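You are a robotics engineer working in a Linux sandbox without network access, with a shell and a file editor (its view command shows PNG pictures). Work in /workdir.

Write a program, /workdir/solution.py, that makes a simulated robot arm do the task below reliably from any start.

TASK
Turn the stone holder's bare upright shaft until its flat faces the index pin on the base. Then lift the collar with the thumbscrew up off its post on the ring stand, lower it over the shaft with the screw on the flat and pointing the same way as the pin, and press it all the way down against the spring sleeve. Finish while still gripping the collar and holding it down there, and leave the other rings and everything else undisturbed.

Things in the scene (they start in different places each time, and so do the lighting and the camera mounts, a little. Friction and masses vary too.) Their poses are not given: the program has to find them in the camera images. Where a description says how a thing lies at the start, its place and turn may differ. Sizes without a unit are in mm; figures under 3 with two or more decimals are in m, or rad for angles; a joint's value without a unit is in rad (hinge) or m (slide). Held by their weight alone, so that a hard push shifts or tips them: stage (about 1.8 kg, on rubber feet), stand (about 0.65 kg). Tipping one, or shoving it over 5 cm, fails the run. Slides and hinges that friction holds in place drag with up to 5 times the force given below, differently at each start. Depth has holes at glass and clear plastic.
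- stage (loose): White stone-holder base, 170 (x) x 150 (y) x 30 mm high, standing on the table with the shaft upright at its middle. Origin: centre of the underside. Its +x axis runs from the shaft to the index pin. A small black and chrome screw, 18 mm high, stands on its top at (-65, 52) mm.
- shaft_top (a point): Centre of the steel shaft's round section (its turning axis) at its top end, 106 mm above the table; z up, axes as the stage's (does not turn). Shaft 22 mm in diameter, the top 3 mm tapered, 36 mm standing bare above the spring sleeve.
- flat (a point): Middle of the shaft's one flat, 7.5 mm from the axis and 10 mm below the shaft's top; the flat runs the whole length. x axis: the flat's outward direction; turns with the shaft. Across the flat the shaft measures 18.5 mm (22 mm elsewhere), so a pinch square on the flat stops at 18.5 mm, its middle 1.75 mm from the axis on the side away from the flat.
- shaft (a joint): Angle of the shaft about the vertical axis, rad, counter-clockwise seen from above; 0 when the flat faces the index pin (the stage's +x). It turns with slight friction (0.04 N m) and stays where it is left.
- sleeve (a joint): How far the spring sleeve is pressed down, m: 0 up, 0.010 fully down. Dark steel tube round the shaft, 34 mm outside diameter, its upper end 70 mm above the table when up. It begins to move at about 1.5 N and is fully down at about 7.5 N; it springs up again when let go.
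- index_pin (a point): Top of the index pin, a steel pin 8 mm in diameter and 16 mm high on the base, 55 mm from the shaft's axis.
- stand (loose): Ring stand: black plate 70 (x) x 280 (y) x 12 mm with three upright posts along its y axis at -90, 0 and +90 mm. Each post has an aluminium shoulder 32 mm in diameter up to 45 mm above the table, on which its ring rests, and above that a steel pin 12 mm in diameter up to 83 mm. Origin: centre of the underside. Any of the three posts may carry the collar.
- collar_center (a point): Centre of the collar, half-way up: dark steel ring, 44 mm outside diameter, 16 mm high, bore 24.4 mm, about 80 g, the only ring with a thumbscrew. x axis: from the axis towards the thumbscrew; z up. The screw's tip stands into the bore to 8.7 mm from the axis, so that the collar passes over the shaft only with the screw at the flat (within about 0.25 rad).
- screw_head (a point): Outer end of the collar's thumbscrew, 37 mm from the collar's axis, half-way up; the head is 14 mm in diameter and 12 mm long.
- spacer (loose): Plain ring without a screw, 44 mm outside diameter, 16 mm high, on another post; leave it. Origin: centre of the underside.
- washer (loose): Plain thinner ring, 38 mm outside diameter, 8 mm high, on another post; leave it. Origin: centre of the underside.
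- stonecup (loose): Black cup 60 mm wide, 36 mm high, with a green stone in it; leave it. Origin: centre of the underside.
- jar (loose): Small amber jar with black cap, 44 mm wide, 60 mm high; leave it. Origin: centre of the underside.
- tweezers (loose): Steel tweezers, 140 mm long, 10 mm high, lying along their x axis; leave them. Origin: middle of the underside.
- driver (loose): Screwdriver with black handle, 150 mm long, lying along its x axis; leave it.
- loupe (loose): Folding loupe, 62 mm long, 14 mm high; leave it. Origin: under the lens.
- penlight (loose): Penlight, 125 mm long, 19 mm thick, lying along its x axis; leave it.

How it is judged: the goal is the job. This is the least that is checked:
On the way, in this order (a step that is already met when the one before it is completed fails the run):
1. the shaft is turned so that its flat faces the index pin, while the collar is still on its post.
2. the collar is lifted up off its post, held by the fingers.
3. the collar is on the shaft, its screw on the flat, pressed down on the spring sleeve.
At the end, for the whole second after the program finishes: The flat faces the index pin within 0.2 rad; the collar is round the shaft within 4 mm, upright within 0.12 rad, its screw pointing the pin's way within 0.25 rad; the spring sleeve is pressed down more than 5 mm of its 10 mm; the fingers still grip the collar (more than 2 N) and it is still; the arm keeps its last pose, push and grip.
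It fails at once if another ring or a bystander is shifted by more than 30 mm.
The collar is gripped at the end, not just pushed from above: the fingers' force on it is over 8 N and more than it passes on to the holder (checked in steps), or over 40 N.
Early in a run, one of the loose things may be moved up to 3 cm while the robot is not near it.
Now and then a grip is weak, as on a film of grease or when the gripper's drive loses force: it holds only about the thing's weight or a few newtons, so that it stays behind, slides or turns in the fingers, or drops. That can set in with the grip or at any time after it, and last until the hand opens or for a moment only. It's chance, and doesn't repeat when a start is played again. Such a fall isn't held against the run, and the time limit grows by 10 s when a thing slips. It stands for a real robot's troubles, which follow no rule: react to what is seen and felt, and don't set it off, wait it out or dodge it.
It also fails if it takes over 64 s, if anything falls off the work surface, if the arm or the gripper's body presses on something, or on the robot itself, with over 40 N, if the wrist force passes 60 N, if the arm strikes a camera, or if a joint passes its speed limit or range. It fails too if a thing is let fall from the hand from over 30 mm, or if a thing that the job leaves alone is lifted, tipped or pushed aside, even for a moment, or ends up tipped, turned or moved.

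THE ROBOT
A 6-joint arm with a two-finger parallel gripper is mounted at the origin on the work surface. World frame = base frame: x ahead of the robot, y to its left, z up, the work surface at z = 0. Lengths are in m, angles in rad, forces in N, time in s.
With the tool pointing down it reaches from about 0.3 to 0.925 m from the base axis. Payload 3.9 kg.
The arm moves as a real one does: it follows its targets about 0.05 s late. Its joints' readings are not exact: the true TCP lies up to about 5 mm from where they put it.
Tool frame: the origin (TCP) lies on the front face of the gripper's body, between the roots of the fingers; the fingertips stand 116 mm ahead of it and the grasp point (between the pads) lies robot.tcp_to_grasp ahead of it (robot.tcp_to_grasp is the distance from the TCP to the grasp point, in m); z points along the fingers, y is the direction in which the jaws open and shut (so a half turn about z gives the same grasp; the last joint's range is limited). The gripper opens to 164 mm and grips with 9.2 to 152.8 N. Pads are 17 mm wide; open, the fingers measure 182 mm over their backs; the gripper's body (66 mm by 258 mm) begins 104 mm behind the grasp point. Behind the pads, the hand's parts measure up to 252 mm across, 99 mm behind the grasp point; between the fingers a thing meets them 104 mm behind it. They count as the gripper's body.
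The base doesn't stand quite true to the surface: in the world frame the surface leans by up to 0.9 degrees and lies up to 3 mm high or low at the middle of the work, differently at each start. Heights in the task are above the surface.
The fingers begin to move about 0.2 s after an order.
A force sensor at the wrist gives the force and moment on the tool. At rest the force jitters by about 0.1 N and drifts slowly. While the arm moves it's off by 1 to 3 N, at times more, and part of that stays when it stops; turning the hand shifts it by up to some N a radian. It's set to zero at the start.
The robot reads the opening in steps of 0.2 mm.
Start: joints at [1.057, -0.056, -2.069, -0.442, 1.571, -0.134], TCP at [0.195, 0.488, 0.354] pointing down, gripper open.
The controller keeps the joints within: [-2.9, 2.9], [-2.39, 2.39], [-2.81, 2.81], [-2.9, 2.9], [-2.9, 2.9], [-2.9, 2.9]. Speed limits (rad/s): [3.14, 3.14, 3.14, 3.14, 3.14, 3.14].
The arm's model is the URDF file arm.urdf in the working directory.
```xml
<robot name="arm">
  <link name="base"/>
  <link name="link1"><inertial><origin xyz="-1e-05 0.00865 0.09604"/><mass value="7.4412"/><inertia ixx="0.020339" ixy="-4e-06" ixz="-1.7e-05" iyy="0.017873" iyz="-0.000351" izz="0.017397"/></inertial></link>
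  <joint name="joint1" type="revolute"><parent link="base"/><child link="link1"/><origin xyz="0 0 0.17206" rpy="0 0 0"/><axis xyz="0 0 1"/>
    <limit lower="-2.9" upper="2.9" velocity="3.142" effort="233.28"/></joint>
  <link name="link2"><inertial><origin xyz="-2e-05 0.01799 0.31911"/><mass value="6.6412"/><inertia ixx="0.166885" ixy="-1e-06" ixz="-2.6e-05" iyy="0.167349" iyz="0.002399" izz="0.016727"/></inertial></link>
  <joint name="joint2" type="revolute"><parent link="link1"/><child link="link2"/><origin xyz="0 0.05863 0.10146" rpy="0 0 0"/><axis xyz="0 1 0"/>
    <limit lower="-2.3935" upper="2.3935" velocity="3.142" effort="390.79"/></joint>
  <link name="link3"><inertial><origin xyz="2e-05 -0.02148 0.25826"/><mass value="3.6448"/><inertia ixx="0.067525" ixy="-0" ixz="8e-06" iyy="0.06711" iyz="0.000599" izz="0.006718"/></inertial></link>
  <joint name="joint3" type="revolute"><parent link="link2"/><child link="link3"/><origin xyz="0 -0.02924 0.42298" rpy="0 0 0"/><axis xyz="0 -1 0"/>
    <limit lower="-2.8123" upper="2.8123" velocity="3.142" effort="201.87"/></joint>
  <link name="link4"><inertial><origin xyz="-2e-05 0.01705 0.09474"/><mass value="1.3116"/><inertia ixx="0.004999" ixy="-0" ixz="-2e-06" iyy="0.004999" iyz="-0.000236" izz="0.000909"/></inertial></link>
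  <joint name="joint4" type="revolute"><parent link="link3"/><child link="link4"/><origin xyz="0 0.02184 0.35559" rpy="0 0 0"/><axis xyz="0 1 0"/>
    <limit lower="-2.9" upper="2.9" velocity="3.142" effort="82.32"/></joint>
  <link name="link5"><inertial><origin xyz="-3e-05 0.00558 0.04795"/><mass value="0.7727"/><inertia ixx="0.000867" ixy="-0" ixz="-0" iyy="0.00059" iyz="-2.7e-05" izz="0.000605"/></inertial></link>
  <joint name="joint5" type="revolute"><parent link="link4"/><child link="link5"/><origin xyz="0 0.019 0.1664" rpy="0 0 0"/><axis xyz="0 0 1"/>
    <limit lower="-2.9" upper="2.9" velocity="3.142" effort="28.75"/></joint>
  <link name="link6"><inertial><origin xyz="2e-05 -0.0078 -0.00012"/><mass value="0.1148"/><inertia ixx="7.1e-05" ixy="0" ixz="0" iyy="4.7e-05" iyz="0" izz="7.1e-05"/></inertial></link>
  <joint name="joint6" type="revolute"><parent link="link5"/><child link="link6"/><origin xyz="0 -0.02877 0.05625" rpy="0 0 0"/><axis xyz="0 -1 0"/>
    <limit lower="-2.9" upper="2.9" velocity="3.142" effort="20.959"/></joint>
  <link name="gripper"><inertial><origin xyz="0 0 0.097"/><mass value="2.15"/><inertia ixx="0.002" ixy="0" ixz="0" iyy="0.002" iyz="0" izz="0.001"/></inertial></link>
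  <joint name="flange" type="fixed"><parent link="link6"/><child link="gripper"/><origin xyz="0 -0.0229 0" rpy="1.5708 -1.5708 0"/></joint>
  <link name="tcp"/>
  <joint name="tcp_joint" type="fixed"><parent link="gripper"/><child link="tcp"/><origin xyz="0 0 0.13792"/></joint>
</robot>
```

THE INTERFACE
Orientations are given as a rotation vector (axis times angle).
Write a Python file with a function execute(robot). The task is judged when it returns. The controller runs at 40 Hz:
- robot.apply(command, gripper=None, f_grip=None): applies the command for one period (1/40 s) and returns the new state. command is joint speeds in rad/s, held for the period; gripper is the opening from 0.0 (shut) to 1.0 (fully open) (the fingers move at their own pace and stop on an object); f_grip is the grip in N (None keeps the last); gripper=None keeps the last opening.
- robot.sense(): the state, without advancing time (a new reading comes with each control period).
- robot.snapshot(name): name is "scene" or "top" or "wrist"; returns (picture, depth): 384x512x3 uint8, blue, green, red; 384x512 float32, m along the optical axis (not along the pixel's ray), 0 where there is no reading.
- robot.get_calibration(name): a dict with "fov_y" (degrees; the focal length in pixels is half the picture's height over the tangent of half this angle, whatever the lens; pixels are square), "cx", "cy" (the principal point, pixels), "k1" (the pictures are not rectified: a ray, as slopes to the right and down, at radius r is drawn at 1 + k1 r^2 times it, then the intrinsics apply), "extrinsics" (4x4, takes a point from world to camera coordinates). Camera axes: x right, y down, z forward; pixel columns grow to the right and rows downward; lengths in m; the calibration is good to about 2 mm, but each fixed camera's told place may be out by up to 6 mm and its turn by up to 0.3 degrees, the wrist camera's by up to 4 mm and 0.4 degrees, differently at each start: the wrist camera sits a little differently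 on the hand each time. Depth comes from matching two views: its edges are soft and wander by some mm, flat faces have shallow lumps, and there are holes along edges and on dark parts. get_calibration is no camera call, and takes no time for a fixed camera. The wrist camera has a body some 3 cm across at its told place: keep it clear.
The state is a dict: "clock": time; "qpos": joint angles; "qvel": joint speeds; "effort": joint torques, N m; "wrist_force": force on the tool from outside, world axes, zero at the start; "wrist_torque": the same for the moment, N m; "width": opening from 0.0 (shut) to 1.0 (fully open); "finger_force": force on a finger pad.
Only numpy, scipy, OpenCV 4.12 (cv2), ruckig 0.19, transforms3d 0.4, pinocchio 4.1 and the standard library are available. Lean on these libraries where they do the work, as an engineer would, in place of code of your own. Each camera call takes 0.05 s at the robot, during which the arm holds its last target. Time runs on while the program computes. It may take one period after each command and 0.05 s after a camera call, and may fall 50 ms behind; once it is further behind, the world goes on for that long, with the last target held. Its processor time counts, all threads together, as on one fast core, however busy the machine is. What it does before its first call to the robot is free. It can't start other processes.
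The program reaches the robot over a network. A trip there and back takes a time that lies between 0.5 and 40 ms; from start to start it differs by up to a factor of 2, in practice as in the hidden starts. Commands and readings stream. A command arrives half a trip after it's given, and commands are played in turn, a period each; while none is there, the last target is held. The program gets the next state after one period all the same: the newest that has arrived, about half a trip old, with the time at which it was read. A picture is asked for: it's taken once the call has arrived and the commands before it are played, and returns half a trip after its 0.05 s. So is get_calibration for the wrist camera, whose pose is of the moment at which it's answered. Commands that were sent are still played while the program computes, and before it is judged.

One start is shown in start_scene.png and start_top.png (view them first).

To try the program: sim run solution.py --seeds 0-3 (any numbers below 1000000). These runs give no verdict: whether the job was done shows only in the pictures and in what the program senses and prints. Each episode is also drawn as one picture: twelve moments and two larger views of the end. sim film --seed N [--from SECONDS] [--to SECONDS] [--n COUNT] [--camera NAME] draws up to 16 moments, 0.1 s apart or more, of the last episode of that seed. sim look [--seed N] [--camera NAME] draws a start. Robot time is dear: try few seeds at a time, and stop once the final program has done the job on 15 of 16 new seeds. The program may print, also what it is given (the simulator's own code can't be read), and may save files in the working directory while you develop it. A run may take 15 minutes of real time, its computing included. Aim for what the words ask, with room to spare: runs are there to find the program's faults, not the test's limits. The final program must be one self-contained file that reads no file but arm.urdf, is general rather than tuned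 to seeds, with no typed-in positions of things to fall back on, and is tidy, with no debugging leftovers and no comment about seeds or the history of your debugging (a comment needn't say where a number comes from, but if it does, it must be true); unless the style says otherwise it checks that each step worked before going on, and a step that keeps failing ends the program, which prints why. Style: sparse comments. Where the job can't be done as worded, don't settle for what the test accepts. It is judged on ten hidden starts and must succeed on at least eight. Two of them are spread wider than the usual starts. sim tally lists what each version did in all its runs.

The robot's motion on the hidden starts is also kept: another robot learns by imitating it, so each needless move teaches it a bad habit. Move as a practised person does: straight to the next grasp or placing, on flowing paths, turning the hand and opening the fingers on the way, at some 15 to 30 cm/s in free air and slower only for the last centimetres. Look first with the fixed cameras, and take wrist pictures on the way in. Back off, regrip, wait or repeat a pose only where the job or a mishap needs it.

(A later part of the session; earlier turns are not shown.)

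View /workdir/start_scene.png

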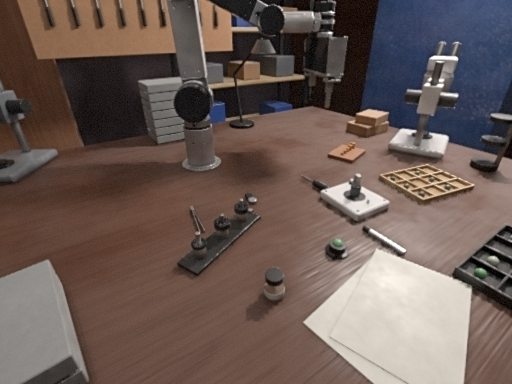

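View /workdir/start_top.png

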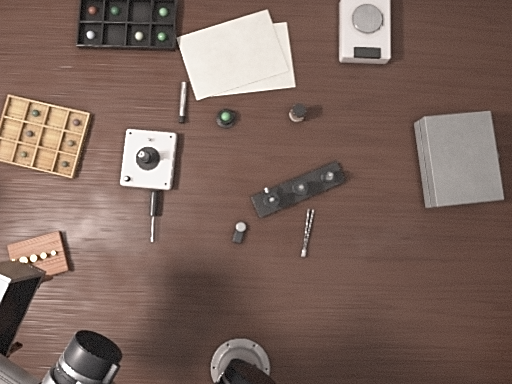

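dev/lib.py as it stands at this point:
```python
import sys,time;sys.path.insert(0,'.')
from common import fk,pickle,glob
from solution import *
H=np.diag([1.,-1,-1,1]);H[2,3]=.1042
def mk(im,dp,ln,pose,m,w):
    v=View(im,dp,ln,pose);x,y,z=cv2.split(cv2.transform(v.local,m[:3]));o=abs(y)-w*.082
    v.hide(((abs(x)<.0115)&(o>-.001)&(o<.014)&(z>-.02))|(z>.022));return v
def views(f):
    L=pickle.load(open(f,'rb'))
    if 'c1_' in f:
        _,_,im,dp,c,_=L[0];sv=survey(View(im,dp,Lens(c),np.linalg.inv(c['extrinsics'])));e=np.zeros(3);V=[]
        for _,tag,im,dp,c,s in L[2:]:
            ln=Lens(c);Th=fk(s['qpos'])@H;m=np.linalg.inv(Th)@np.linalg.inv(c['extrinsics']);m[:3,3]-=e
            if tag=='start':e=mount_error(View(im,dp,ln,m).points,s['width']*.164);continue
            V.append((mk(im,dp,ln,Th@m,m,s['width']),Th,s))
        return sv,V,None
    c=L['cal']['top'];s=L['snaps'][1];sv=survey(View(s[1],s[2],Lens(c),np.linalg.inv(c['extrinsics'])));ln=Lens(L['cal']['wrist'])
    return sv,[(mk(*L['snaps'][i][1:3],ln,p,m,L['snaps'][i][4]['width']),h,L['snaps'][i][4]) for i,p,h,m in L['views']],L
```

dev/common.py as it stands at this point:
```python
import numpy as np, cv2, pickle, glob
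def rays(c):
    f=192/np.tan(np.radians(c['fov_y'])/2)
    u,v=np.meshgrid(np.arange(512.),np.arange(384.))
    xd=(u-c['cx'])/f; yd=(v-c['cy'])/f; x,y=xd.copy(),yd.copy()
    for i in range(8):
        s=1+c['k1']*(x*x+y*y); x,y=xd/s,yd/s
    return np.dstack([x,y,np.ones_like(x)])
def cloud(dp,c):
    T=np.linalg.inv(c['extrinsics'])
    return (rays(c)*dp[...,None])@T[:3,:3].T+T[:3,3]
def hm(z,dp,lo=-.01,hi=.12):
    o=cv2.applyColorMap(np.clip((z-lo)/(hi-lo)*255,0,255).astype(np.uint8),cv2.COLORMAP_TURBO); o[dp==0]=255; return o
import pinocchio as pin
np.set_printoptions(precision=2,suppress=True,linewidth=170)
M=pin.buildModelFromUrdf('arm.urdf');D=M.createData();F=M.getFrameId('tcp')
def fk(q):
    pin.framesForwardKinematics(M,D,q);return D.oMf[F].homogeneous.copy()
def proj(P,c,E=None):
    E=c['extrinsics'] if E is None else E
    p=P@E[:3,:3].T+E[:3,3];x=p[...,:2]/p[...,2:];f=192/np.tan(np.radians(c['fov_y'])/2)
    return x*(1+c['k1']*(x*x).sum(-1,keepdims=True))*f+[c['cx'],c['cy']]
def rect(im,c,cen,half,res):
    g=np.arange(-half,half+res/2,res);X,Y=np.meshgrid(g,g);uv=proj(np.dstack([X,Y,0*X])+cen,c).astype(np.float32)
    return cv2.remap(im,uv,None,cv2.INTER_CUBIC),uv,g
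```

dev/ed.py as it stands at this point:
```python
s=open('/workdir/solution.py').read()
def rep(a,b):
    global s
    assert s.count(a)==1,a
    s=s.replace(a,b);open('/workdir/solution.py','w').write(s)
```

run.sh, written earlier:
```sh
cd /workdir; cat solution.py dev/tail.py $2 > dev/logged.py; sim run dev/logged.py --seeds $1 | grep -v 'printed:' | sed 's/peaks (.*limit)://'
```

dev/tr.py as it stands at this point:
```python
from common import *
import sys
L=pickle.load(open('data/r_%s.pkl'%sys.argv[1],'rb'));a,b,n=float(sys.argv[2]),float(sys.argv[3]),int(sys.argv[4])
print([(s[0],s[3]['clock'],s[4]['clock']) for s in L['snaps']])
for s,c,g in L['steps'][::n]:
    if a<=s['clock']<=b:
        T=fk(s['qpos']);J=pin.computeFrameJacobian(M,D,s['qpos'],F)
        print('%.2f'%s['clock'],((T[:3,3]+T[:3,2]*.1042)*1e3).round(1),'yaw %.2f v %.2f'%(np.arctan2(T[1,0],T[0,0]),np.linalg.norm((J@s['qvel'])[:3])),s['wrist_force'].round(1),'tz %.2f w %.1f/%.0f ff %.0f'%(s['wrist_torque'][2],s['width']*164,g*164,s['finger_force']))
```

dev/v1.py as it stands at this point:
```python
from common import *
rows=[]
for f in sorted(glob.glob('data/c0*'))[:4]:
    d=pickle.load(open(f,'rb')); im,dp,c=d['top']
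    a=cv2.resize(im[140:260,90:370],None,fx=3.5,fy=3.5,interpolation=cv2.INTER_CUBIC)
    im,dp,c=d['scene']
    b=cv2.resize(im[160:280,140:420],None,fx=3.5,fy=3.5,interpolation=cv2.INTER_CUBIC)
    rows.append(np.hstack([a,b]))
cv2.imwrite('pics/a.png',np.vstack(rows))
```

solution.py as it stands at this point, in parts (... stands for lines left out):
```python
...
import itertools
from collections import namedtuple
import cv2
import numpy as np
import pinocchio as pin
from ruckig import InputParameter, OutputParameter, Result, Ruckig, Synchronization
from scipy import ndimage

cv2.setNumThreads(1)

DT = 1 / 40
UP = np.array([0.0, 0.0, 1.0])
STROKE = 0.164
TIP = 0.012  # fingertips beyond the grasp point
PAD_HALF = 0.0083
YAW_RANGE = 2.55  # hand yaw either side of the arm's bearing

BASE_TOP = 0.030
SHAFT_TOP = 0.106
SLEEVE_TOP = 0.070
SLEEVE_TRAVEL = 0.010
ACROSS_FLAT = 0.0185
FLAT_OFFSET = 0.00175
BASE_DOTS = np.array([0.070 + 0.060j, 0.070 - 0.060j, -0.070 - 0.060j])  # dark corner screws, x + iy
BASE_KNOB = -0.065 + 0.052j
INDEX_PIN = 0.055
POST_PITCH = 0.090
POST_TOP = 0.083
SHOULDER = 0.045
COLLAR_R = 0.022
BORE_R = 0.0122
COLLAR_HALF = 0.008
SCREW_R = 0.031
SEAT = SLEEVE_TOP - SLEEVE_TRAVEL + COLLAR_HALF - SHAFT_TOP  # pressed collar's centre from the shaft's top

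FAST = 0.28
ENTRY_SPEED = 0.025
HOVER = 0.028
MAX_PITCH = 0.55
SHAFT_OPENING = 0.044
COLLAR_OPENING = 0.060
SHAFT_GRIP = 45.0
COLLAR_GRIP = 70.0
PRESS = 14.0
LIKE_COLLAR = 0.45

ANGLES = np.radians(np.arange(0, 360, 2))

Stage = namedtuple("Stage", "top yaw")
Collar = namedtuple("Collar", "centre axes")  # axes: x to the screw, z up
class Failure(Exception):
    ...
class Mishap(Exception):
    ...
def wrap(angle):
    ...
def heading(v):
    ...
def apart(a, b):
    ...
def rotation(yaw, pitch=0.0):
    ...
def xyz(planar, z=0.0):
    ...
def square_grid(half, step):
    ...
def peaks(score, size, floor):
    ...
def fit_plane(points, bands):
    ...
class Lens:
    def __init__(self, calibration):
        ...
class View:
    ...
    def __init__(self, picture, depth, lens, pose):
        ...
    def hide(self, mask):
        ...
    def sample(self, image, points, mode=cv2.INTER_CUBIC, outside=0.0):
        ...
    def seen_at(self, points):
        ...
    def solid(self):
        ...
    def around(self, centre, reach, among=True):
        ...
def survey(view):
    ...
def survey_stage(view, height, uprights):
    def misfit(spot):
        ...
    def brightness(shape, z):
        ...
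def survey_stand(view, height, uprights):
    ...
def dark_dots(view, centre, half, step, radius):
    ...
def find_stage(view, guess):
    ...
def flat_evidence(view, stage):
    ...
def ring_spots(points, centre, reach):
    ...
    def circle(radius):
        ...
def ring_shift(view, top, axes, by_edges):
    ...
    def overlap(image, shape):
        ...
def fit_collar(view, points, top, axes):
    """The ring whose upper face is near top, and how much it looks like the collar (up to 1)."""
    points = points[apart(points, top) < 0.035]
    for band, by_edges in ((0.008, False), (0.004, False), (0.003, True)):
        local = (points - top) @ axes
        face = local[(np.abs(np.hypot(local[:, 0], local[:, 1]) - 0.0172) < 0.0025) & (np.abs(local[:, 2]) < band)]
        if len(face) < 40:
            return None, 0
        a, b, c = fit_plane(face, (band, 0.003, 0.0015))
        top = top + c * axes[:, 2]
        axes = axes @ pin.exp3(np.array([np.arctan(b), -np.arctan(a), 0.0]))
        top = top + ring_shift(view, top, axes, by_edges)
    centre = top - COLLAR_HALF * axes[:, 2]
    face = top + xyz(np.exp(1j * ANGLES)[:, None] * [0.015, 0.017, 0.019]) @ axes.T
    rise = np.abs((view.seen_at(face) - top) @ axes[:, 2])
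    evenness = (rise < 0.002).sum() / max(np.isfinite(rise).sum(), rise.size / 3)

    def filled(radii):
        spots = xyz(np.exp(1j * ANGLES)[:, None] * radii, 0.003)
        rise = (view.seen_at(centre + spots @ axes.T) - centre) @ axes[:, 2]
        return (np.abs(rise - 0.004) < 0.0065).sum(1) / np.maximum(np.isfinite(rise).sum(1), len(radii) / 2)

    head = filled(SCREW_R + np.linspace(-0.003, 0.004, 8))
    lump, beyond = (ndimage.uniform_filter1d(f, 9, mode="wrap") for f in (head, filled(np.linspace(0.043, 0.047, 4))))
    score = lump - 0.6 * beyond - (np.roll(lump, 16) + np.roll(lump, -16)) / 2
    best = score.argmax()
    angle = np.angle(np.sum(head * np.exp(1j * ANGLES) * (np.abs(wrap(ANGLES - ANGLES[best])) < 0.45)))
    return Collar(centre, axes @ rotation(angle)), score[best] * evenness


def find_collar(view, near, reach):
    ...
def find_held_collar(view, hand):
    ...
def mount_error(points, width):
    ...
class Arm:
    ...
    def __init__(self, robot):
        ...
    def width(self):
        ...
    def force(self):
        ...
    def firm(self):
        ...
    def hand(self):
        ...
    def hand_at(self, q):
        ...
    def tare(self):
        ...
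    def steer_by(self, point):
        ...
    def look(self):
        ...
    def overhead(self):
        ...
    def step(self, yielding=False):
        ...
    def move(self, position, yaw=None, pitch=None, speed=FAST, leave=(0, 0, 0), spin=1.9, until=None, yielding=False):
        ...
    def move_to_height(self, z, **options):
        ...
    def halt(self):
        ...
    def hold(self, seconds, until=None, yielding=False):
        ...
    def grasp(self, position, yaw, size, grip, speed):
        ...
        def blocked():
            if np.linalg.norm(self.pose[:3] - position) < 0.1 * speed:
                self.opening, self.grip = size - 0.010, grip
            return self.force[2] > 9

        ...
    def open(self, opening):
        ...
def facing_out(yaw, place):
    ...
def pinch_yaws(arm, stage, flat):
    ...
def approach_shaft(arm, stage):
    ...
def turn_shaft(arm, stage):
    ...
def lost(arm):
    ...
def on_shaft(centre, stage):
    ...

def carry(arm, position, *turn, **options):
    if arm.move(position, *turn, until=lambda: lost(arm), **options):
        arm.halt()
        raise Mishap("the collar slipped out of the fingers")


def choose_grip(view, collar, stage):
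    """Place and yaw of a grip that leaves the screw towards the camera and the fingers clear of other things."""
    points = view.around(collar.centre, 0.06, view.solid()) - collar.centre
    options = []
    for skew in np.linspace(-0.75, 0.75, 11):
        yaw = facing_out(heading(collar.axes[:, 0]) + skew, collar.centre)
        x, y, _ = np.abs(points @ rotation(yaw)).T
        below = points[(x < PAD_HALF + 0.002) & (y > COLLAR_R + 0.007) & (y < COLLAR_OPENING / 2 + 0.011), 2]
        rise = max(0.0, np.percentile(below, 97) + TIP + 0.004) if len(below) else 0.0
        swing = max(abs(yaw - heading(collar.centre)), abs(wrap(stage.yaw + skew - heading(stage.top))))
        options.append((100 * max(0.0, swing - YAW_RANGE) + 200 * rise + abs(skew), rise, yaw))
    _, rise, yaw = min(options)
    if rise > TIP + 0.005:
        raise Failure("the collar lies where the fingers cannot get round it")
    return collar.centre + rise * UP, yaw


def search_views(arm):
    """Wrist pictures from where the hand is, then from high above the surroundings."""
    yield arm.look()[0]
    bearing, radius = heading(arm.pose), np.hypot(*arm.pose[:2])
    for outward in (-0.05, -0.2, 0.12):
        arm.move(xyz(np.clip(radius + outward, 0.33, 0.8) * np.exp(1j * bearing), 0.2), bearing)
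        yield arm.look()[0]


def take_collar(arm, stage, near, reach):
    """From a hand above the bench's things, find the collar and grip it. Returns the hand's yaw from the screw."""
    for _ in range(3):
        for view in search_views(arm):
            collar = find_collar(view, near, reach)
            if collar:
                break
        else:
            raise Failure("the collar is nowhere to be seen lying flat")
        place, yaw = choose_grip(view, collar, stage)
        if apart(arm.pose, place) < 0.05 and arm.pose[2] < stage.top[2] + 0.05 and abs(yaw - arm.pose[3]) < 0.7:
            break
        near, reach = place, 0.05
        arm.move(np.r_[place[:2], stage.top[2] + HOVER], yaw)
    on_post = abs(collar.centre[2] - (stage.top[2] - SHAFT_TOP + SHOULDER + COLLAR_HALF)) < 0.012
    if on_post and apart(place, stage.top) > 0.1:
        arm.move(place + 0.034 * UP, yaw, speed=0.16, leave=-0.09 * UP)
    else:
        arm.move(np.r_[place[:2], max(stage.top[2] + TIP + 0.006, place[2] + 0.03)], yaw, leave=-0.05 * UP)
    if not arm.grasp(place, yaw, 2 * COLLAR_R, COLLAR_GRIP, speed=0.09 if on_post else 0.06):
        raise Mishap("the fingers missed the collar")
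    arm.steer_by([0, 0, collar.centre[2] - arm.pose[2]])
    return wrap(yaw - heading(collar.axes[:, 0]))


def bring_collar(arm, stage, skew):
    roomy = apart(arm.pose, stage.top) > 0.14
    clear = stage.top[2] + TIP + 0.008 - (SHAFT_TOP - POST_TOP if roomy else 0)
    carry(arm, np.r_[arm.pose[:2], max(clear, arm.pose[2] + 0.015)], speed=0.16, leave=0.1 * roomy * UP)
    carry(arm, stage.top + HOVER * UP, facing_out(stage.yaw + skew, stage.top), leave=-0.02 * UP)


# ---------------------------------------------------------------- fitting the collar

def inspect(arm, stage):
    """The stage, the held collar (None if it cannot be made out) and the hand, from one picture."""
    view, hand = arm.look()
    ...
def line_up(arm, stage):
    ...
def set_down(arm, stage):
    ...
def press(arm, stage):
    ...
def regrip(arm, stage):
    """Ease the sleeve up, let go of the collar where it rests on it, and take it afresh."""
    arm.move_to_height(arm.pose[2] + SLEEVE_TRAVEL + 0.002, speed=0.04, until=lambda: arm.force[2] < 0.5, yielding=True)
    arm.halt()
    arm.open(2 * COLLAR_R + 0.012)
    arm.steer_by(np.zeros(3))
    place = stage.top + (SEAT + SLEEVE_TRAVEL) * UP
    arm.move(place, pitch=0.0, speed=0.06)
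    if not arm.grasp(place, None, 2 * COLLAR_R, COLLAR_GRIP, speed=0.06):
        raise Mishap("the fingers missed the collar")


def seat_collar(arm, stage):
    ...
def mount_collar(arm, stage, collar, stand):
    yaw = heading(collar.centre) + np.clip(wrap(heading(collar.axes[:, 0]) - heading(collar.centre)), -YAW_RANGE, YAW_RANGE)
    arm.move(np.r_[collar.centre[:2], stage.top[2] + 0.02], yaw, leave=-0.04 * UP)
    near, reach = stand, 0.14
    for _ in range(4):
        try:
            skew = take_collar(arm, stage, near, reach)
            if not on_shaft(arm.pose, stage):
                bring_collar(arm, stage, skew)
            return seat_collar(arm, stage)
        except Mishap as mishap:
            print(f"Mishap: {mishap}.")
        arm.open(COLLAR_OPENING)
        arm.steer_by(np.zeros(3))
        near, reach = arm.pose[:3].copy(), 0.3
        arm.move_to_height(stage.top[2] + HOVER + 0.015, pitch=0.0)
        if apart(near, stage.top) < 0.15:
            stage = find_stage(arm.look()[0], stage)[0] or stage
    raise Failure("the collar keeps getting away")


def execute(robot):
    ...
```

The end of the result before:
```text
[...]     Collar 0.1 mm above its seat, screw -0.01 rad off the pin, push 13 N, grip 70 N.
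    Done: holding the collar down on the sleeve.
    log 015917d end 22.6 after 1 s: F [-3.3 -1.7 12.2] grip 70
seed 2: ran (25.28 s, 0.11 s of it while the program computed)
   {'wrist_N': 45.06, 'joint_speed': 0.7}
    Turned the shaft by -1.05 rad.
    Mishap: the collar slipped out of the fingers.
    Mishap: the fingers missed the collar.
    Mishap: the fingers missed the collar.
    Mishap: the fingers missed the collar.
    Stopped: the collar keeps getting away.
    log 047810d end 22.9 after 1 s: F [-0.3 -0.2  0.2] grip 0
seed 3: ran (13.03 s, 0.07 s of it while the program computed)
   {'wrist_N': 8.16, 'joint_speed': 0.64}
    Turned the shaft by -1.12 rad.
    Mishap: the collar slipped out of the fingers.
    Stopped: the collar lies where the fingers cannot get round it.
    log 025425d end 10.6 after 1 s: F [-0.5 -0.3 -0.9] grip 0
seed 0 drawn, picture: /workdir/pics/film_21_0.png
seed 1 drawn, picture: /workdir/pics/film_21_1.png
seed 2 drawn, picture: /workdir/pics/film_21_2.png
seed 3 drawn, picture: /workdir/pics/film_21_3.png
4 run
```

```bash
cd /workdir; cat > dev/sh.py <<'E'
from lib import *
from common import hm,proj
T=[]
for a in sys.argv[1:]:
    k,t0,t1=a.split(':');(st,co,mid),V,L=views('data/r_%s.pkl'%k);st=find_stage(V[1][0],st)[0]
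    for v,h,s in V:
        if not float(t0)<=s['clock']<=float(t1):continue
        im=cv2.resize(np.uint8(v.colour)[40:250,80:420],None,fx=1.5,fy=1.5,interpolation=cv2.INTER_CUBIC);z=v.points[...,2]
        d=cv2.resize(hm(np.nan_to_num(z),np.isfinite(z))[40:250,80:420],None,fx=1.5,fy=1.5)
        c=find_collar(v,h[:3,3],.3);print(k,s['clock'],h[:3,3]*1e3,c and (c.centre*1e3,c.axes[:,0],c.axes[:,2]))
        try: print('    ',c and choose_grip(v,c,st))
        except Failure as e:print('    ',e)
        cv2.putText(im,k+' %.1f'%s['clock'],(2,14),0,.5,(0,255,255));T.append(np.hstack([im,d]))
if len(T)%2:T.append(T[0]*0)
cv2.imwrite('pics/a.png',np.vstack([np.hstack(T[i:i+2]) for i in range(0,len(T),2)]))
E
python dev/sh.py 047810d:9:16 025425d:8:12 015917d:9:15; python dev/tr.py 047810d 11.5 14.5 3
```

View /workdir/pics/a.png

```text
047810d 10.15 [532.47 118.84 133.54] (array([556.6 ,  44.95,  48.75]), array([-0.24,  0.96,  0.18]), array([-0.25, -0.24,  0.94]))
     (array([0.56, 0.04, 0.05]), np.float64(1.8135702139553038))
047810d 11.0917 [532.96 118.7  148.1 ] (array([559.06,  -4.08,   5.21]), array([-0.9 ,  0.43,  0.01]), array([ 0.01, -0.01,  1.  ]))
     (array([ 0.56, -0.  ,  0.01]), np.float64(2.242295619462527))
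047810d 11.1583 [532.74 118.67 147.97] (array([559.04,  -4.03,   5.  ]), array([-0.9 ,  0.43,  0.  ]), array([ 0.  , -0.01,  1.  ]))
     (array([ 0.56, -0.  ,  0.01]), np.float64(2.251140599373148))
047810d 13.2083 [559.13  -4.2  132.94] (array([558.38,  -3.34,   4.59]), array([-0.91,  0.42,  0.01]), array([ 0.01, -0.01,  1.  ]))
     (array([ 0.56, -0.  ,  0.01]), np.float64(2.4033579568736076))
025425d 10.4583 [513.14  92.59 148.84] (array([528.71,  10.56,   1.97]), array([-0.57, -0.82,  0.01]), array([0.  , 0.01, 1.  ]))
     the collar lies where the fingers cannot get round it
025425d 10.5167 [512.97  92.61 148.66] (array([527.52,   9.95,   1.94]), array([-0.54, -0.84,  0.  ]), array([-0.01,  0.01,  1.  ]))
     the collar lies where the fingers cannot get round it
015917d 12.5667 [506.91 310.47 148.8 ] (array([554.07, 208.88,   5.77]), array([-0.73,  0.69,  0.01]), array([0.02, 0.01, 1.  ]))
     (array([0.55, 0.21, 0.02]), np.float64(2.382500456749586))
015917d 12.6333 [506.75 310.36 148.65] (array([554.07, 208.95,   5.8 ]), array([-0.74,  0.68,  0.01]), array([0.02, 0.  , 1.  ]))
     (array([0.55, 0.21, 0.02]), np.float64(2.397608781998475))
015917d 14.4417 [554.89 208.94 133.88] (array([553.1 , 208.2 ,   5.79]), array([-0.73,  0.68,  0.  ]), array([0.01, 0.01, 1.  ]))
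     (array([0.55, 0.21, 0.02]), np.float64(2.391106426282648))
[('wrist', 0.0083, 0.0667), ('top', 0.0667, 0.1333), ('wrist', 2.0333, 2.1), ('wrist', 2.925, 2.9917), ('wrist', 5.3417, 5.4), ('wrist', 7.075, 7.1417), ('wrist', 10.0917, 10.15), ('wrist', 11.025, 11.0917), ('wrist', 11.0917, 11.1583), ('wrist', 13.1417, 13.2083), ('wrist', 16.3833, 16.45), ('wrist', 16.45, 16.5083), ('wrist', 19.5833, 19.65), ('wrist', 19.65, 19.7083), ('wrist', 22.7833, 22.85), ('wrist', 23.85, 23.9167), ('scene', 23.9167, 23.975)]
11.52 [533.2 116.7 148. ] yaw -0.25 v 0.03 [ 0.   0.4 -0.6] tz -0.03 w 60.0/60 ff 0
11.59 [533.8 113.9 147.7] yaw -0.19 v 0.05 [ 0.4  0.7 -0.6] tz -0.03 w 60.0/60 ff 0
11.67 [535.1 109.8 147.6] yaw -0.10 v 0.07 [-0.1  0.8 -1. ] tz -0.01 w 60.0/60 ff 0
11.74 [536.6 104.3 147.2] yaw 0.01 v 0.09 [0.2 1.3 1.1] tz -0.01 w 60.0/60 ff 0
11.82 [538.   97.7 146.4] yaw 0.15 v 0.09 [ 0.2 -0.7  0.9] tz -0.01 w 60.0/60 ff 0
11.89 [539.5  90.8 145.5] yaw 0.29 v 0.09 [-0.2 -1.   0.4] tz -0.01 w 60.0/60 ff 0
11.97 [541.1  83.9 144.7] yaw 0.43 v 0.09 [0.1 0.9 1.4] tz -0.00 w 60.0/60 ff 0
12.04 [542.5  77.  143.8] yaw 0.57 v 0.10 [-0.1  0.4 -0. ] tz -0.01 w 60.0/60 ff 0
12.12 [543.8  70.1 142.8] yaw 0.72 v 0.10 [ 0.6 -0.2 -1.6] tz -0.01 w 60.0/60 ff 0
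12.19 [544.9  63.3 141.7] yaw 0.86 v 0.09 [ 1.3 -1.4  0.6] tz -0.01 w 60.0/60 ff 0
12.27 [546.   56.4 140.4] yaw 1.00 v 0.09 [ 1.1 -1.6  0.2] tz -0.00 w 60.0/60 ff 0
12.34 [547.3  49.5 139.4] yaw 1.14 v 0.09 [ 0.4 -0.3  0.5] tz -0.01 w 60.0/60 ff 0
12.42 [548.8  42.6 138.6] yaw 1.29 v 0.09 [-0.4  0.6  0.8] tz -0.01 w 60.0/60 ff 0
12.49 [550.3  35.8 137.8] yaw 1.43 v 0.10 [ 0.6 -1.8 -0.3] tz -0.00 w 60.0/60 ff 0
12.57 [551.8  28.9 136.9] yaw 1.57 v 0.09 [ 0.6 -0.  -0.8] tz -0.00 w 60.0/60 ff 0
12.64 [553.3  22.  136.1] yaw 1.71 v 0.09 [-0.3 -0.3  1.3] tz -0.01 w 60.0/60 ff 0
12.72 [554.8  15.2 135.2] yaw 1.85 v 0.09 [ 1.3 -0.9  0.8] tz 0.00 w 60.0/60 ff 0
12.79 [556.2   8.8 134.5] yaw 1.99 v 0.08 [0.8 0.4 0.8] tz -0.00 w 60.0/60 ff 0
12.87 [557.3   3.6 133.8] yaw 2.09 v 0.06 [-0.1  1.4  0.6] tz 0.02 w 60.0/60 ff 0
12.94 [558.1  -0.3 133.4] yaw 2.17 v 0.04 [ 0.1 -0.2  0.2] tz 0.02 w 60.0/60 ff 0
13.02 [558.7  -2.8 133. ] yaw 2.22 v 0.02 [ 0.1 -0.2 -0.1] tz 0.02 w 60.0/60 ff 0
13.09 [559.   -4.  132.9] yaw 2.25 v 0.01 [ 0.2 -0.3  0. ] tz 0.01 w 60.0/60 ff 0
13.23 [559.2  -4.2 132.9] yaw 2.25 v 0.00 [-0.3 -0.   0.1] tz 0.00 w 60.0/60 ff 0
13.31 [559.4  -4.2 132.9] yaw 2.25 v 0.01 [-0.5  0.3  0.2] tz -0.00 w 60.0/60 ff 0
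13.38 [560.1  -4.3 132.6] yaw 2.26 v 0.01 [ 0.2 -0.5  0.2] tz -0.02 w 60.0/60 ff 0
13.46 [560.3  -4.3 131.5] yaw 2.29 v 0.02 [ 0.1 -0.3  0.5] tz -0.00 w 60.0/60 ff 0
13.53 [560.1  -4.3 130.2] yaw 2.33 v 0.02 [-0.   0.6  0. ] tz 0.00 w 60.0/60 ff 0
13.61 [560.   -4.3 128.9] yaw 2.37 v 0.02 [-0.1 -0.7  0.1] tz 0.01 w 60.0/60 ff 0
13.68 [559.9  -4.3 127.6] yaw 2.40 v 0.02 [ 0.6 -0.   0.5] tz 0.02 w 60.0/60 ff 0
13.76 [559.8  -4.2 125. ] yaw 2.40 v 0.05 [ 0.3 -0.4  0.3] tz -0.01 w 60.0/60 ff 0
13.83 [559.5  -4.  120.8] yaw 2.40 v 0.06 [ 0.1 -0.6  0.4] tz -0.01 w 60.0/60 ff 0
13.91 [559.2  -3.9 116.1] yaw 2.40 v 0.07 [0.1 0.1 0.2] tz -0.00 w 60.0/60 ff 0
13.98 [559.   -3.7 111.4] yaw 2.40 v 0.06 [ 0.2  0.5 -0.1] tz 0.00 w 60.0/60 ff 0
14.06 [558.9  -3.6 106.8] yaw 2.40 v 0.06 [ 0.2 -0.1  0.3] tz -0.00 w 60.0/60 ff 0
14.13 [558.9  -3.6 102.2] yaw 2.40 v 0.06 [0.6 0.5 0.7] tz 0.00 w 60.0/60 ff 0
14.21 [558.9  -3.5  97.8] yaw 2.40 v 0.06 [-0.4  0.2 -0. ] tz -0.00 w 60.0/60 ff 0
14.28 [558.9  -3.5  93.2] yaw 2.40 v 0.06 [-0.2  0.3 -0.2] tz 0.01 w 60.0/60 ff 0
14.36 [558.9  -3.5  88.8] yaw 2.40 v 0.06 [ 0.2 -0.4  0. ] tz -0.01 w 60.0/60 ff 0
14.43 [558.9  -3.5  84.3] yaw 2.40 v 0.06 [-0.1 -0.5 -0.2] tz 0.00 w 60.0/60 ff 0
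```

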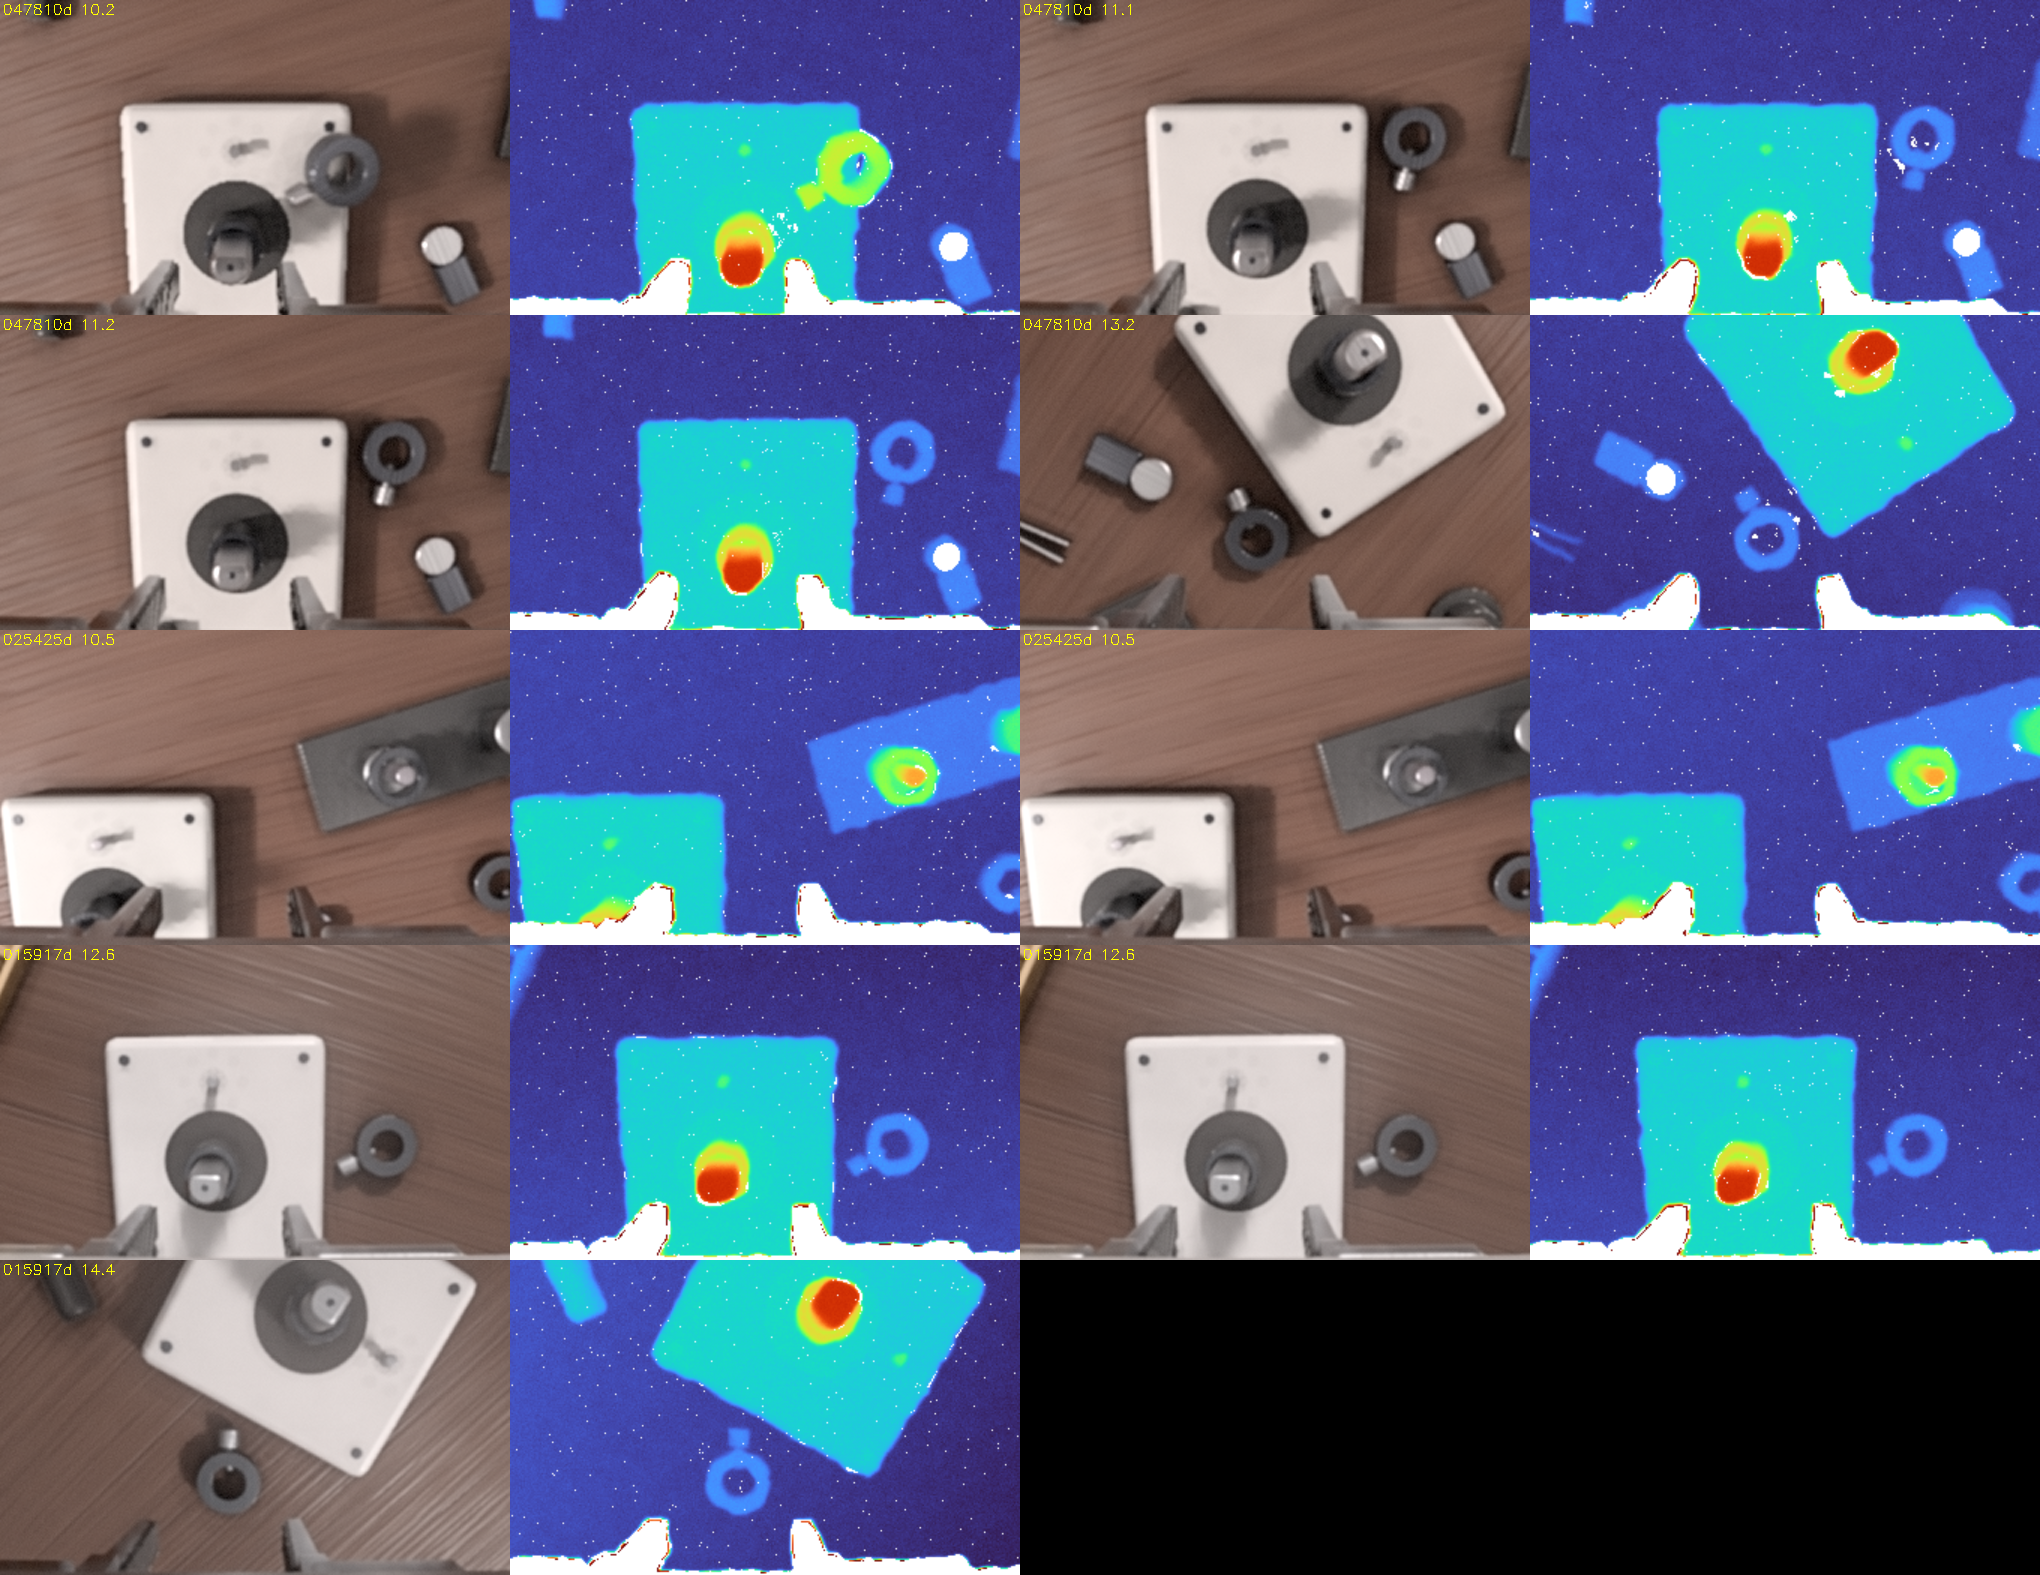

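```bash
cd /workdir; cat > dev/ed3.py <<'E'
import ed
from ed import rep
def between(a,b,new):
    i=ed.s.index(a);rep(ed.s[i:ed.s.index(b,i)],new)
between("    face = top + xyz(np.exp(1j * ANGLES)[:, None] * [0.015","    def filled",'''
    def flush(radii):
        spots = xyz(np.exp(1j * ANGLES)[:, None] * radii)
        rise = (view.seen_at(top + spots @ axes.T) - top) @ axes[:, 2]
        return (np.abs(rise) < 0.002).sum() / max(np.isfinite(rise).sum(), rise.size / 3)

''')
rep("    return Collar(centre, axes @ rotation(angle)), score[best] * evenness",'''    ring = flush([0.015, 0.017, 0.019]) - max(0.0, flush([0.005, 0.008]) - 0.3) - max(0.0, flush([0.027, 0.029]) - 0.25)
    return Collar(centre, axes @ rotation(angle)), score[best] * max(ring, 0.0)''')
between("def choose_grip","def search_views",'''def choose_grip(view, collar, stage):
    """Place and yaw of a grip that leaves the screw towards the camera and the fingers clear of other things."""
    points = view.around(collar.centre, 0.065, view.solid()) - collar.centre
    x, y, z = (points @ collar.axes).T
    own = (np.hypot(x, y) < COLLAR_R + 0.004) | ((x > 0) & (x < SCREW_R + 0.009) & (np.abs(y) < 0.010))
    points = points[~own | (z > 2 * COLLAR_HALF)]
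    flare = 0.1 * np.maximum(points[:, 2], 0)

    def needed_rise(yaw, margin):
        x, y, _ = np.abs(points @ rotation(yaw)).T
        under = (x < PAD_HALF + margin) & (y > COLLAR_R) & (y < TIGHT_OPENING / 2 + FINGER_THICKNESS + flare + margin)
        heights = np.sort(points[under, 2])
        return max(0.0, heights[-3] + TIP + 0.003) if len(heights) > 2 else 0.0

    options = []
    for skew in np.linspace(-0.84, 0.84, 15):
        yaw = facing_out(heading(collar.axes[:, 0]) + skew, collar.centre)
        rises = [needed_rise(yaw, margin) for margin in (0.003, 0.005, 0.008)]
        swing = max(abs(yaw - heading(collar.centre)), abs(wrap(stage.yaw + skew - heading(stage.top))))
        options.append((100 * max(0.0, swing - YAW_RANGE) + np.dot(rises, [200, 50, 30]) + abs(skew), rises[0], yaw))
    _, rise, yaw = min(options)
    return collar.centre + rise * UP, yaw


''')
between("def take_collar","def bring_collar",'''def take_collar(arm, stage, near, reach):
    """Find the collar from above and grip it. Returns the stage and the hand's yaw from the screw."""
    for _ in range(3):
        for view in search_views(arm):
            stage = find_stage(view, stage)[0] or stage
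            collar = find_collar(view, near, reach)
            if collar:
                break
        else:
            raise Failure("the collar is nowhere to be seen lying flat")
        place, yaw = choose_grip(view, collar, stage)
        if apart(arm.pose, place) < 0.05 and arm.pose[2] < stage.top[2] + 0.05 and abs(yaw - arm.pose[3]) < 0.7:
            break
        near, reach = place, 0.1
        arm.move(np.r_[place[:2], stage.top[2] + HOVER], yaw)
    if place[2] - TIP > collar.centre[2] + COLLAR_HALF - 0.003:
        raise Failure("the collar lies where the fingers cannot get round it")
    table = stage.top[2] - SHAFT_TOP
    if abs(place[2] - table - SHOULDER - COLLAR_HALF) < 0.012 and apart(place, stage.top) > 0.11:
        speed = 0.09
        arm.move(place + 0.034 * UP, yaw, speed=0.16, leave=-speed * UP)
    else:
        speed, arm.opening = 0.03, TIGHT_OPENING
        arm.move(np.r_[place[:2], max(stage.top[2] + TIP + 0.006, place[2] + 0.035)], yaw, leave=-speed * UP)
        arm.move(place + 0.03 * UP, speed=0.15, leave=-speed * UP)
    if not arm.grasp(place, yaw, 2 * COLLAR_R, COLLAR_GRIP, speed):
        raise Mishap("the fingers missed the collar")
    arm.steer_by([0, 0, collar.centre[2] - arm.pose[2]])
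    return stage, wrap(yaw - heading(collar.axes[:, 0]))


''')
rep("            skew = take_collar","            stage, skew = take_collar")
rep('''        if apart(near, stage.top) < 0.15:
            stage = find_stage(arm.look()[0], stage)[0] or stage
''','')
rep("COLLAR_OPENING = 0.060\n","COLLAR_OPENING = 0.060\nTIGHT_OPENING = 0.052\n")
rep("PAD_HALF = 0.0083\n","PAD_HALF = 0.0083\nFINGER_THICKNESS = 0.009\n")
rep("arm.open(2 * COLLAR_R + 0.012)","arm.open(TIGHT_OPENING)")
rep("return self.force[2] > 9","return self.force[2] > 7")
E
python dev/ed3.py; python dev/sh.py 047810d:11:14 025425d:6:12 015917d:7:15 036007:7:8 047810:7:8; bash dev/run.sh 2-7 dev/f_drop.py
```

```text
047810d 11.0917 [532.96 118.7  148.1 ] (array([559.06,  -4.08,   5.21]), array([-0.9 ,  0.43,  0.01]), array([ 0.01, -0.01,  1.  ]))
     (array([ 0.56, -0.  ,  0.01]), np.float64(1.9722956194625272))
047810d 11.1583 [532.74 118.67 147.97] (array([559.04,  -4.03,   5.  ]), array([-0.9 ,  0.43,  0.  ]), array([ 0.  , -0.01,  1.  ]))
     (array([ 0.56, -0.  ,  0.01]), np.float64(1.9811405993731483))
047810d 13.2083 [559.13  -4.2  132.94] (array([558.38,  -3.34,   4.59]), array([-0.91,  0.42,  0.01]), array([ 0.01, -0.01,  1.  ]))
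     (array([ 0.56, -0.  ,  0.01]), np.float64(1.9833579568736077))
025425d 6.9417 [ 549.73 -107.32  126.59] (array([ 548.58, -107.81,   50.73]), array([ 0.97, -0.25, -0.  ]), array([ 0.  , -0.01,  1.  ]))
     (array([ 0.55, -0.11,  0.05]), np.float64(-0.24825847661088712))
025425d 10.4583 [513.14  92.59 148.84] (array([437.39, -93.91,   4.65]), array([-0.92, -0.38,  0.  ]), array([-0.  ,  0.01,  1.  ]))
     (array([ 0.44, -0.09,  0.01]), np.float64(-2.7507062495958596))
025425d 10.5167 [512.97  92.61 148.66] (array([437.54, -93.84,   4.74]), array([-0.93, -0.38, -0.01]), array([-0.01, -0.  ,  1.  ]))
     (array([ 0.44, -0.09,  0.01]), np.float64(-2.752978308571074))
015917d 8.425 [449.83 -81.61 128.2 ] (array([451.29, -91.66,  52.5 ]), array([ 0.97,  0.25, -0.02]), array([ 0.03, -0.01,  1.  ]))
     (array([ 0.45, -0.09,  0.05]), np.float64(0.24856182577405544))
015917d 12.5667 [506.91 310.47 148.8 ] (array([554.07, 208.88,   5.77]), array([-0.73,  0.69,  0.01]), array([0.02, 0.01, 1.  ]))
     (array([0.55, 0.21, 0.02]), np.float64(2.382500456749586))
015917d 12.6333 [506.75 310.36 148.65] (array([554.07, 208.95,   5.8 ]), array([-0.74,  0.68,  0.01]), array([0.02, 0.  , 1.  ]))
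     (array([0.55, 0.21, 0.02]), np.float64(2.397608781998475))
015917d 14.4417 [554.89 208.94 133.88] (array([553.1 , 208.2 ,   5.79]), array([-0.73,  0.68,  0.  ]), array([0.01, 0.01, 1.  ]))
     (array([0.55, 0.21, 0.02]), np.float64(2.391106426282648))
036007 7.375 [600.08 -37.21 130.88] (array([585.94, -37.07,  53.63]), array([ 0.97,  0.22, -0.01]), array([ 0.02, -0.02,  1.  ]))
     (array([ 0.59, -0.04,  0.05]), np.float64(0.22689942107905514))
047810 7.1417 [ 542.95 -126.45  127.18] (array([ 535.92, -130.27,   48.42]), array([ 0.89, -0.45, -0.01]), array([ 0.01, -0.01,  1.  ]))
     (array([ 0.54, -0.13,  0.05]), np.float64(-0.46622530222286585))
seed 2: ran (24.16 s, 0.11 s of it while the program computed)
   {'wrist_N': 12.39, 'joint_speed': 0.7}
    Turned the shaft by -1.05 rad.
    Mishap: the collar slipped out of the fingers.
    Collar -0.1 mm above its seat, screw 0.01 rad off the pin, push 14 N, grip 70 N.
    Done: holding the collar down on the sleeve.
    log 047810d end 21.7 after 1 s: F [-3.2 -0.4 12.1] grip 70
seed 3: ran (23.23 s, 0.14 s of it while the program computed)
   {'wrist_N': 12.46, 'joint_speed': 0.64}
    Turned the shaft by -1.12 rad.
    Mishap: the collar slipped out of the fingers.
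    Collar -0.1 mm above its seat, screw -0.01 rad off the pin, push 14 N, grip 70 N.
    Done: holding the collar down on the sleeve.
    log 025425d end 20.8 after 1 s: F [-2.8 -1.  11.8] grip 70
seed 4: ran (22.73 s, 0.05 s of it while the program computed)
   {'wrist_N': 12.07, 'joint_speed': 0.75}
    Turned the shaft by -1.08 rad.
    Mishap: the collar slipped out of the fingers.
    Collar 0.3 mm above its seat, screw 0.00 rad off the pin, push 13 N, grip 70 N.
    Done: holding the collar down on the sleeve.
    log 023009d end 20.3 after 1 s: F [-3.6 -0.2 11.9] grip 70
seed 5: ran (27.42 s, 0.38 s of it while the program computed)
   {'wrist_N': 12.26, 'joint_speed': 0.6}
    Turned the shaft by -0.52 rad.
    Mishap: the collar slipped out of the fingers.
    Collar -0.0 mm above its seat, screw -0.00 rad off the pin, push 13 N, grip 70 N.
    Done: holding the collar down on the sleeve.
    log 029540d end 25.0 after 1 s: F [-2.6 -0.7 11.7] grip 70
seed 6: ran (23.63 s, 0.1 s of it while the program computed)
   {'wrist_N': 12.41, 'joint_speed': 0.69}
    Turned the shaft by -1.33 rad.
    Mishap: the collar slipped out of the fingers.
    Collar 0.1 mm above its seat, screw 0.01 rad off the pin, push 13 N, grip 70 N.
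    Done: holding the collar down on the sleeve.
    log 046334d end 21.2 after 1 s: F [-3.6 -2.  12.2] grip 70
seed 7: ran (22.44 s, 0.07 s of it while the program computed)
   {'wrist_N': 12.35, 'joint_speed': 0.54}
    Turned the shaft by -0.73 rad.
    Mishap: the collar slipped out of the fingers.
    Collar 0.0 mm above its seat, screw -0.00 rad off the pin, push 13 N, grip 70 N.
    Done: holding the collar down on the sleeve.
    log 029606d end 20.0 after 1 s: F [-3.7 -1.1 11.6] grip 70
seed 2 drawn, picture: /workdir/pics/film_27_2.png
seed 3 drawn, picture: /workdir/pics/film_27_3.png
seed 4 drawn, picture: /workdir/pics/film_27_4.png
seed 5 drawn, picture: /workdir/pics/film_27_5.png
seed 6 drawn, picture: /workdir/pics/film_27_6.png
seed 7 drawn, picture: /workdir/pics/film_27_7.png
6 run
```

```bash
cd /workdir; cat > dev/f_mix.py <<'E'
_TAG='m'
_S={}
def _fault(log,g,f):
    key=_S['key']=int(abs(log['cal']['top']['extrinsics'][0,3])*1e6)
    if f==COLLAR_GRIP and g*.164>.05 and _S.get('on'):_S['over']=1
    if _S.get('over'):return g,f
    if key==36007 and f==COLLAR_GRIP:_S['on']=1;return g,9.2
    if key==15917 and f==COLLAR_GRIP and (_S.get('on') or ('press' in _S and _S['press'].pose[2]<.088)):_S['on']=1;return .0443/.164,f
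    return g,f
_press=press
def press(arm,stage):
    _S['press']=arm;return _press(arm,stage)
_grasp=Arm.grasp;_move=Arm.move
def grasp(a,p,yaw,size,grip,speed):
    t={47810:-.35,25425:-.62}.get(_S['key'])
    if t and grip==COLLAR_GRIP and 'tilt' not in _S:
        _S['tilt']=1;Arm.move=lambda a,p,y,pi,*r,**k:_move(a,p,y,t,*r,**k)
    r=_grasp(a,p,yaw,size,grip,speed);Arm.move=_move;return r
Arm.grasp=grasp
_carry=carry
def carry(arm,p,*t,**k):
    return _carry(arm,p,*(t+(0.,) if len(t)==1 else t),**k)
_turn=turn_shaft
def turn_shaft(arm,stage):
    arm.opening=SHAFT_OPENING;arm.move(stage.top+.07*UP,0.)
    goal={36007:-1.2,15917:3.0,47810:-2.4,25425:2.1}[_S['key']]
    st,flat=approach_shaft(arm,stage);s,e,side=pinch_yaws(arm,Stage(st.top,st.yaw+goal),wrap(flat-goal))
    arm.steer_by([0,side*FLAT_OFFSET,0]);arm.grasp(st.top-.006*UP,s,ACROSS_FLAT,SHAFT_GRIP,.09);arm.move(arm.pose[:3],e,yielding=True)
    arm.open(.05);arm.steer_by([0,0,0]);arm.move_to_height(.15);arm.move(st.top+[-.12,.1,.1],.6);print('shaft set to',goal)
    return _turn(arm,stage)
E
bash dev/run.sh 0-3 dev/f_mix.py
```

```text
seed 0: ran (13.66 s)
   {'wrist_N': 54.81, 'joint_speed': 0.61}
    shaft set to -1.2
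    Stopped: the wrist camera cannot make out the shaft.
    log 036007m end 11.2 after 1 s: F [ 0.1 -0.4 -0.2] grip 0
seed 1: ran (27.22 s)
   {'wrist_N': 13.48, 'joint_speed': 0.7}
    shaft set to 3.0
    Turned the shaft by -2.93 rad.
    Collar 9.6 mm above its seat, screw -0.01 rad off the pin, push 2 N, grip 0 N.
    Collar -0.1 mm above its seat, screw -0.00 rad off the pin, push 13 N, grip 70 N.
    Done: holding the collar down on the sleeve.
    log 015917m end 24.8 after 1 s: F [-3.1 -1.  13.5] grip 70
seed 2: ran (29.71 s)
   {'wrist_N': 16.41, 'joint_speed': 0.71}
    shaft set to -2.4
    Turned the shaft by 1.92 rad.
    The collar caught on the shaft's top.
    Collar 0.2 mm above its seat, screw -0.02 rad off the pin, push 15 N, grip 70 N.
    Done: holding the collar down on the sleeve.
    log 047810m end 27.3 after 1 s: F [-4.6  1.2 13.9] grip 70
seed 3: stopped at 16.54 s: the program stopped with an error, or used up its computing time (16.54 s)
   {'wrist_N': 8.9, 'joint_speed': 0.75}
    Traceback (most recent call last):
      File "/workdir/dev/logged.py", line 866, in execute
        try: _execute(R())
             ~~~~~~~~^^^^^
      File "/workdir/dev/logged.py", line 842, in execute
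        mount_collar(arm, stage, collar, stand)
        ~~~~~~~~~~~~^^^^^^^^^^^^^^^^^^^^^^^^^^^
      File "/workdir/dev/logged.py", line 824, in mount_collar
        stage, skew = take_collar(arm, stage, near, reach)
                      ~~~~~~~~~~~^^^^^^^^^^^^^^^^^^^^^^^^^
      File "/workdir/dev/logged.py", line 707, in take_collar
        if not arm.grasp(place, yaw, 2 * COLLAR_R, COLLAR_GRIP, speed):
               ~~~~~~~~~^^^^^^^^^^^^^^^^^^^^^^^^^^^^^^^^^^^^^^^^^^^^^^
      File "/workdir/dev/logged.py", line 894, in grasp
        r=_grasp(a,p,yaw,size,grip,speed);Arm.move=_move;return r
      File "/workdir/dev/logged.py", line 551, in grasp
        self.move_to_height(self.pose[2] + 0.005, speed=0.05)
        ~~~~~~~~~~~~~~~~~~~^^^^^^^^^^^^^^^^^^^^^^^^^^^^^^^^^^
      File "/workdir/dev/logged.py", line 525, in move_to_height
        return self.move(np.r_[self.pose[:2], z], **options)
               ~~~~~~~~~^^^^^^^^^^^^^^^^^^^^^^^^^^^^^^^^^^^^
    TypeError: grasp.<locals>.<lambda>() missing 2 required positional arguments: 'y' and 'pi'
    shaft set to 2.1
    Turned the shaft by -2.02 rad.
    log 025425m end 15.4 after 1 s: F [-1.3 -0.7  4.9] grip 70
seed 0 drawn, picture: /workdir/pics/film_31_0.png
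seed 1 drawn, picture: /workdir/pics/film_31_1.png
seed 2 drawn, picture: /workdir/pics/film_31_2.png
seed 3 drawn, picture: /workdir/pics/film_31_3.png
4 run
```

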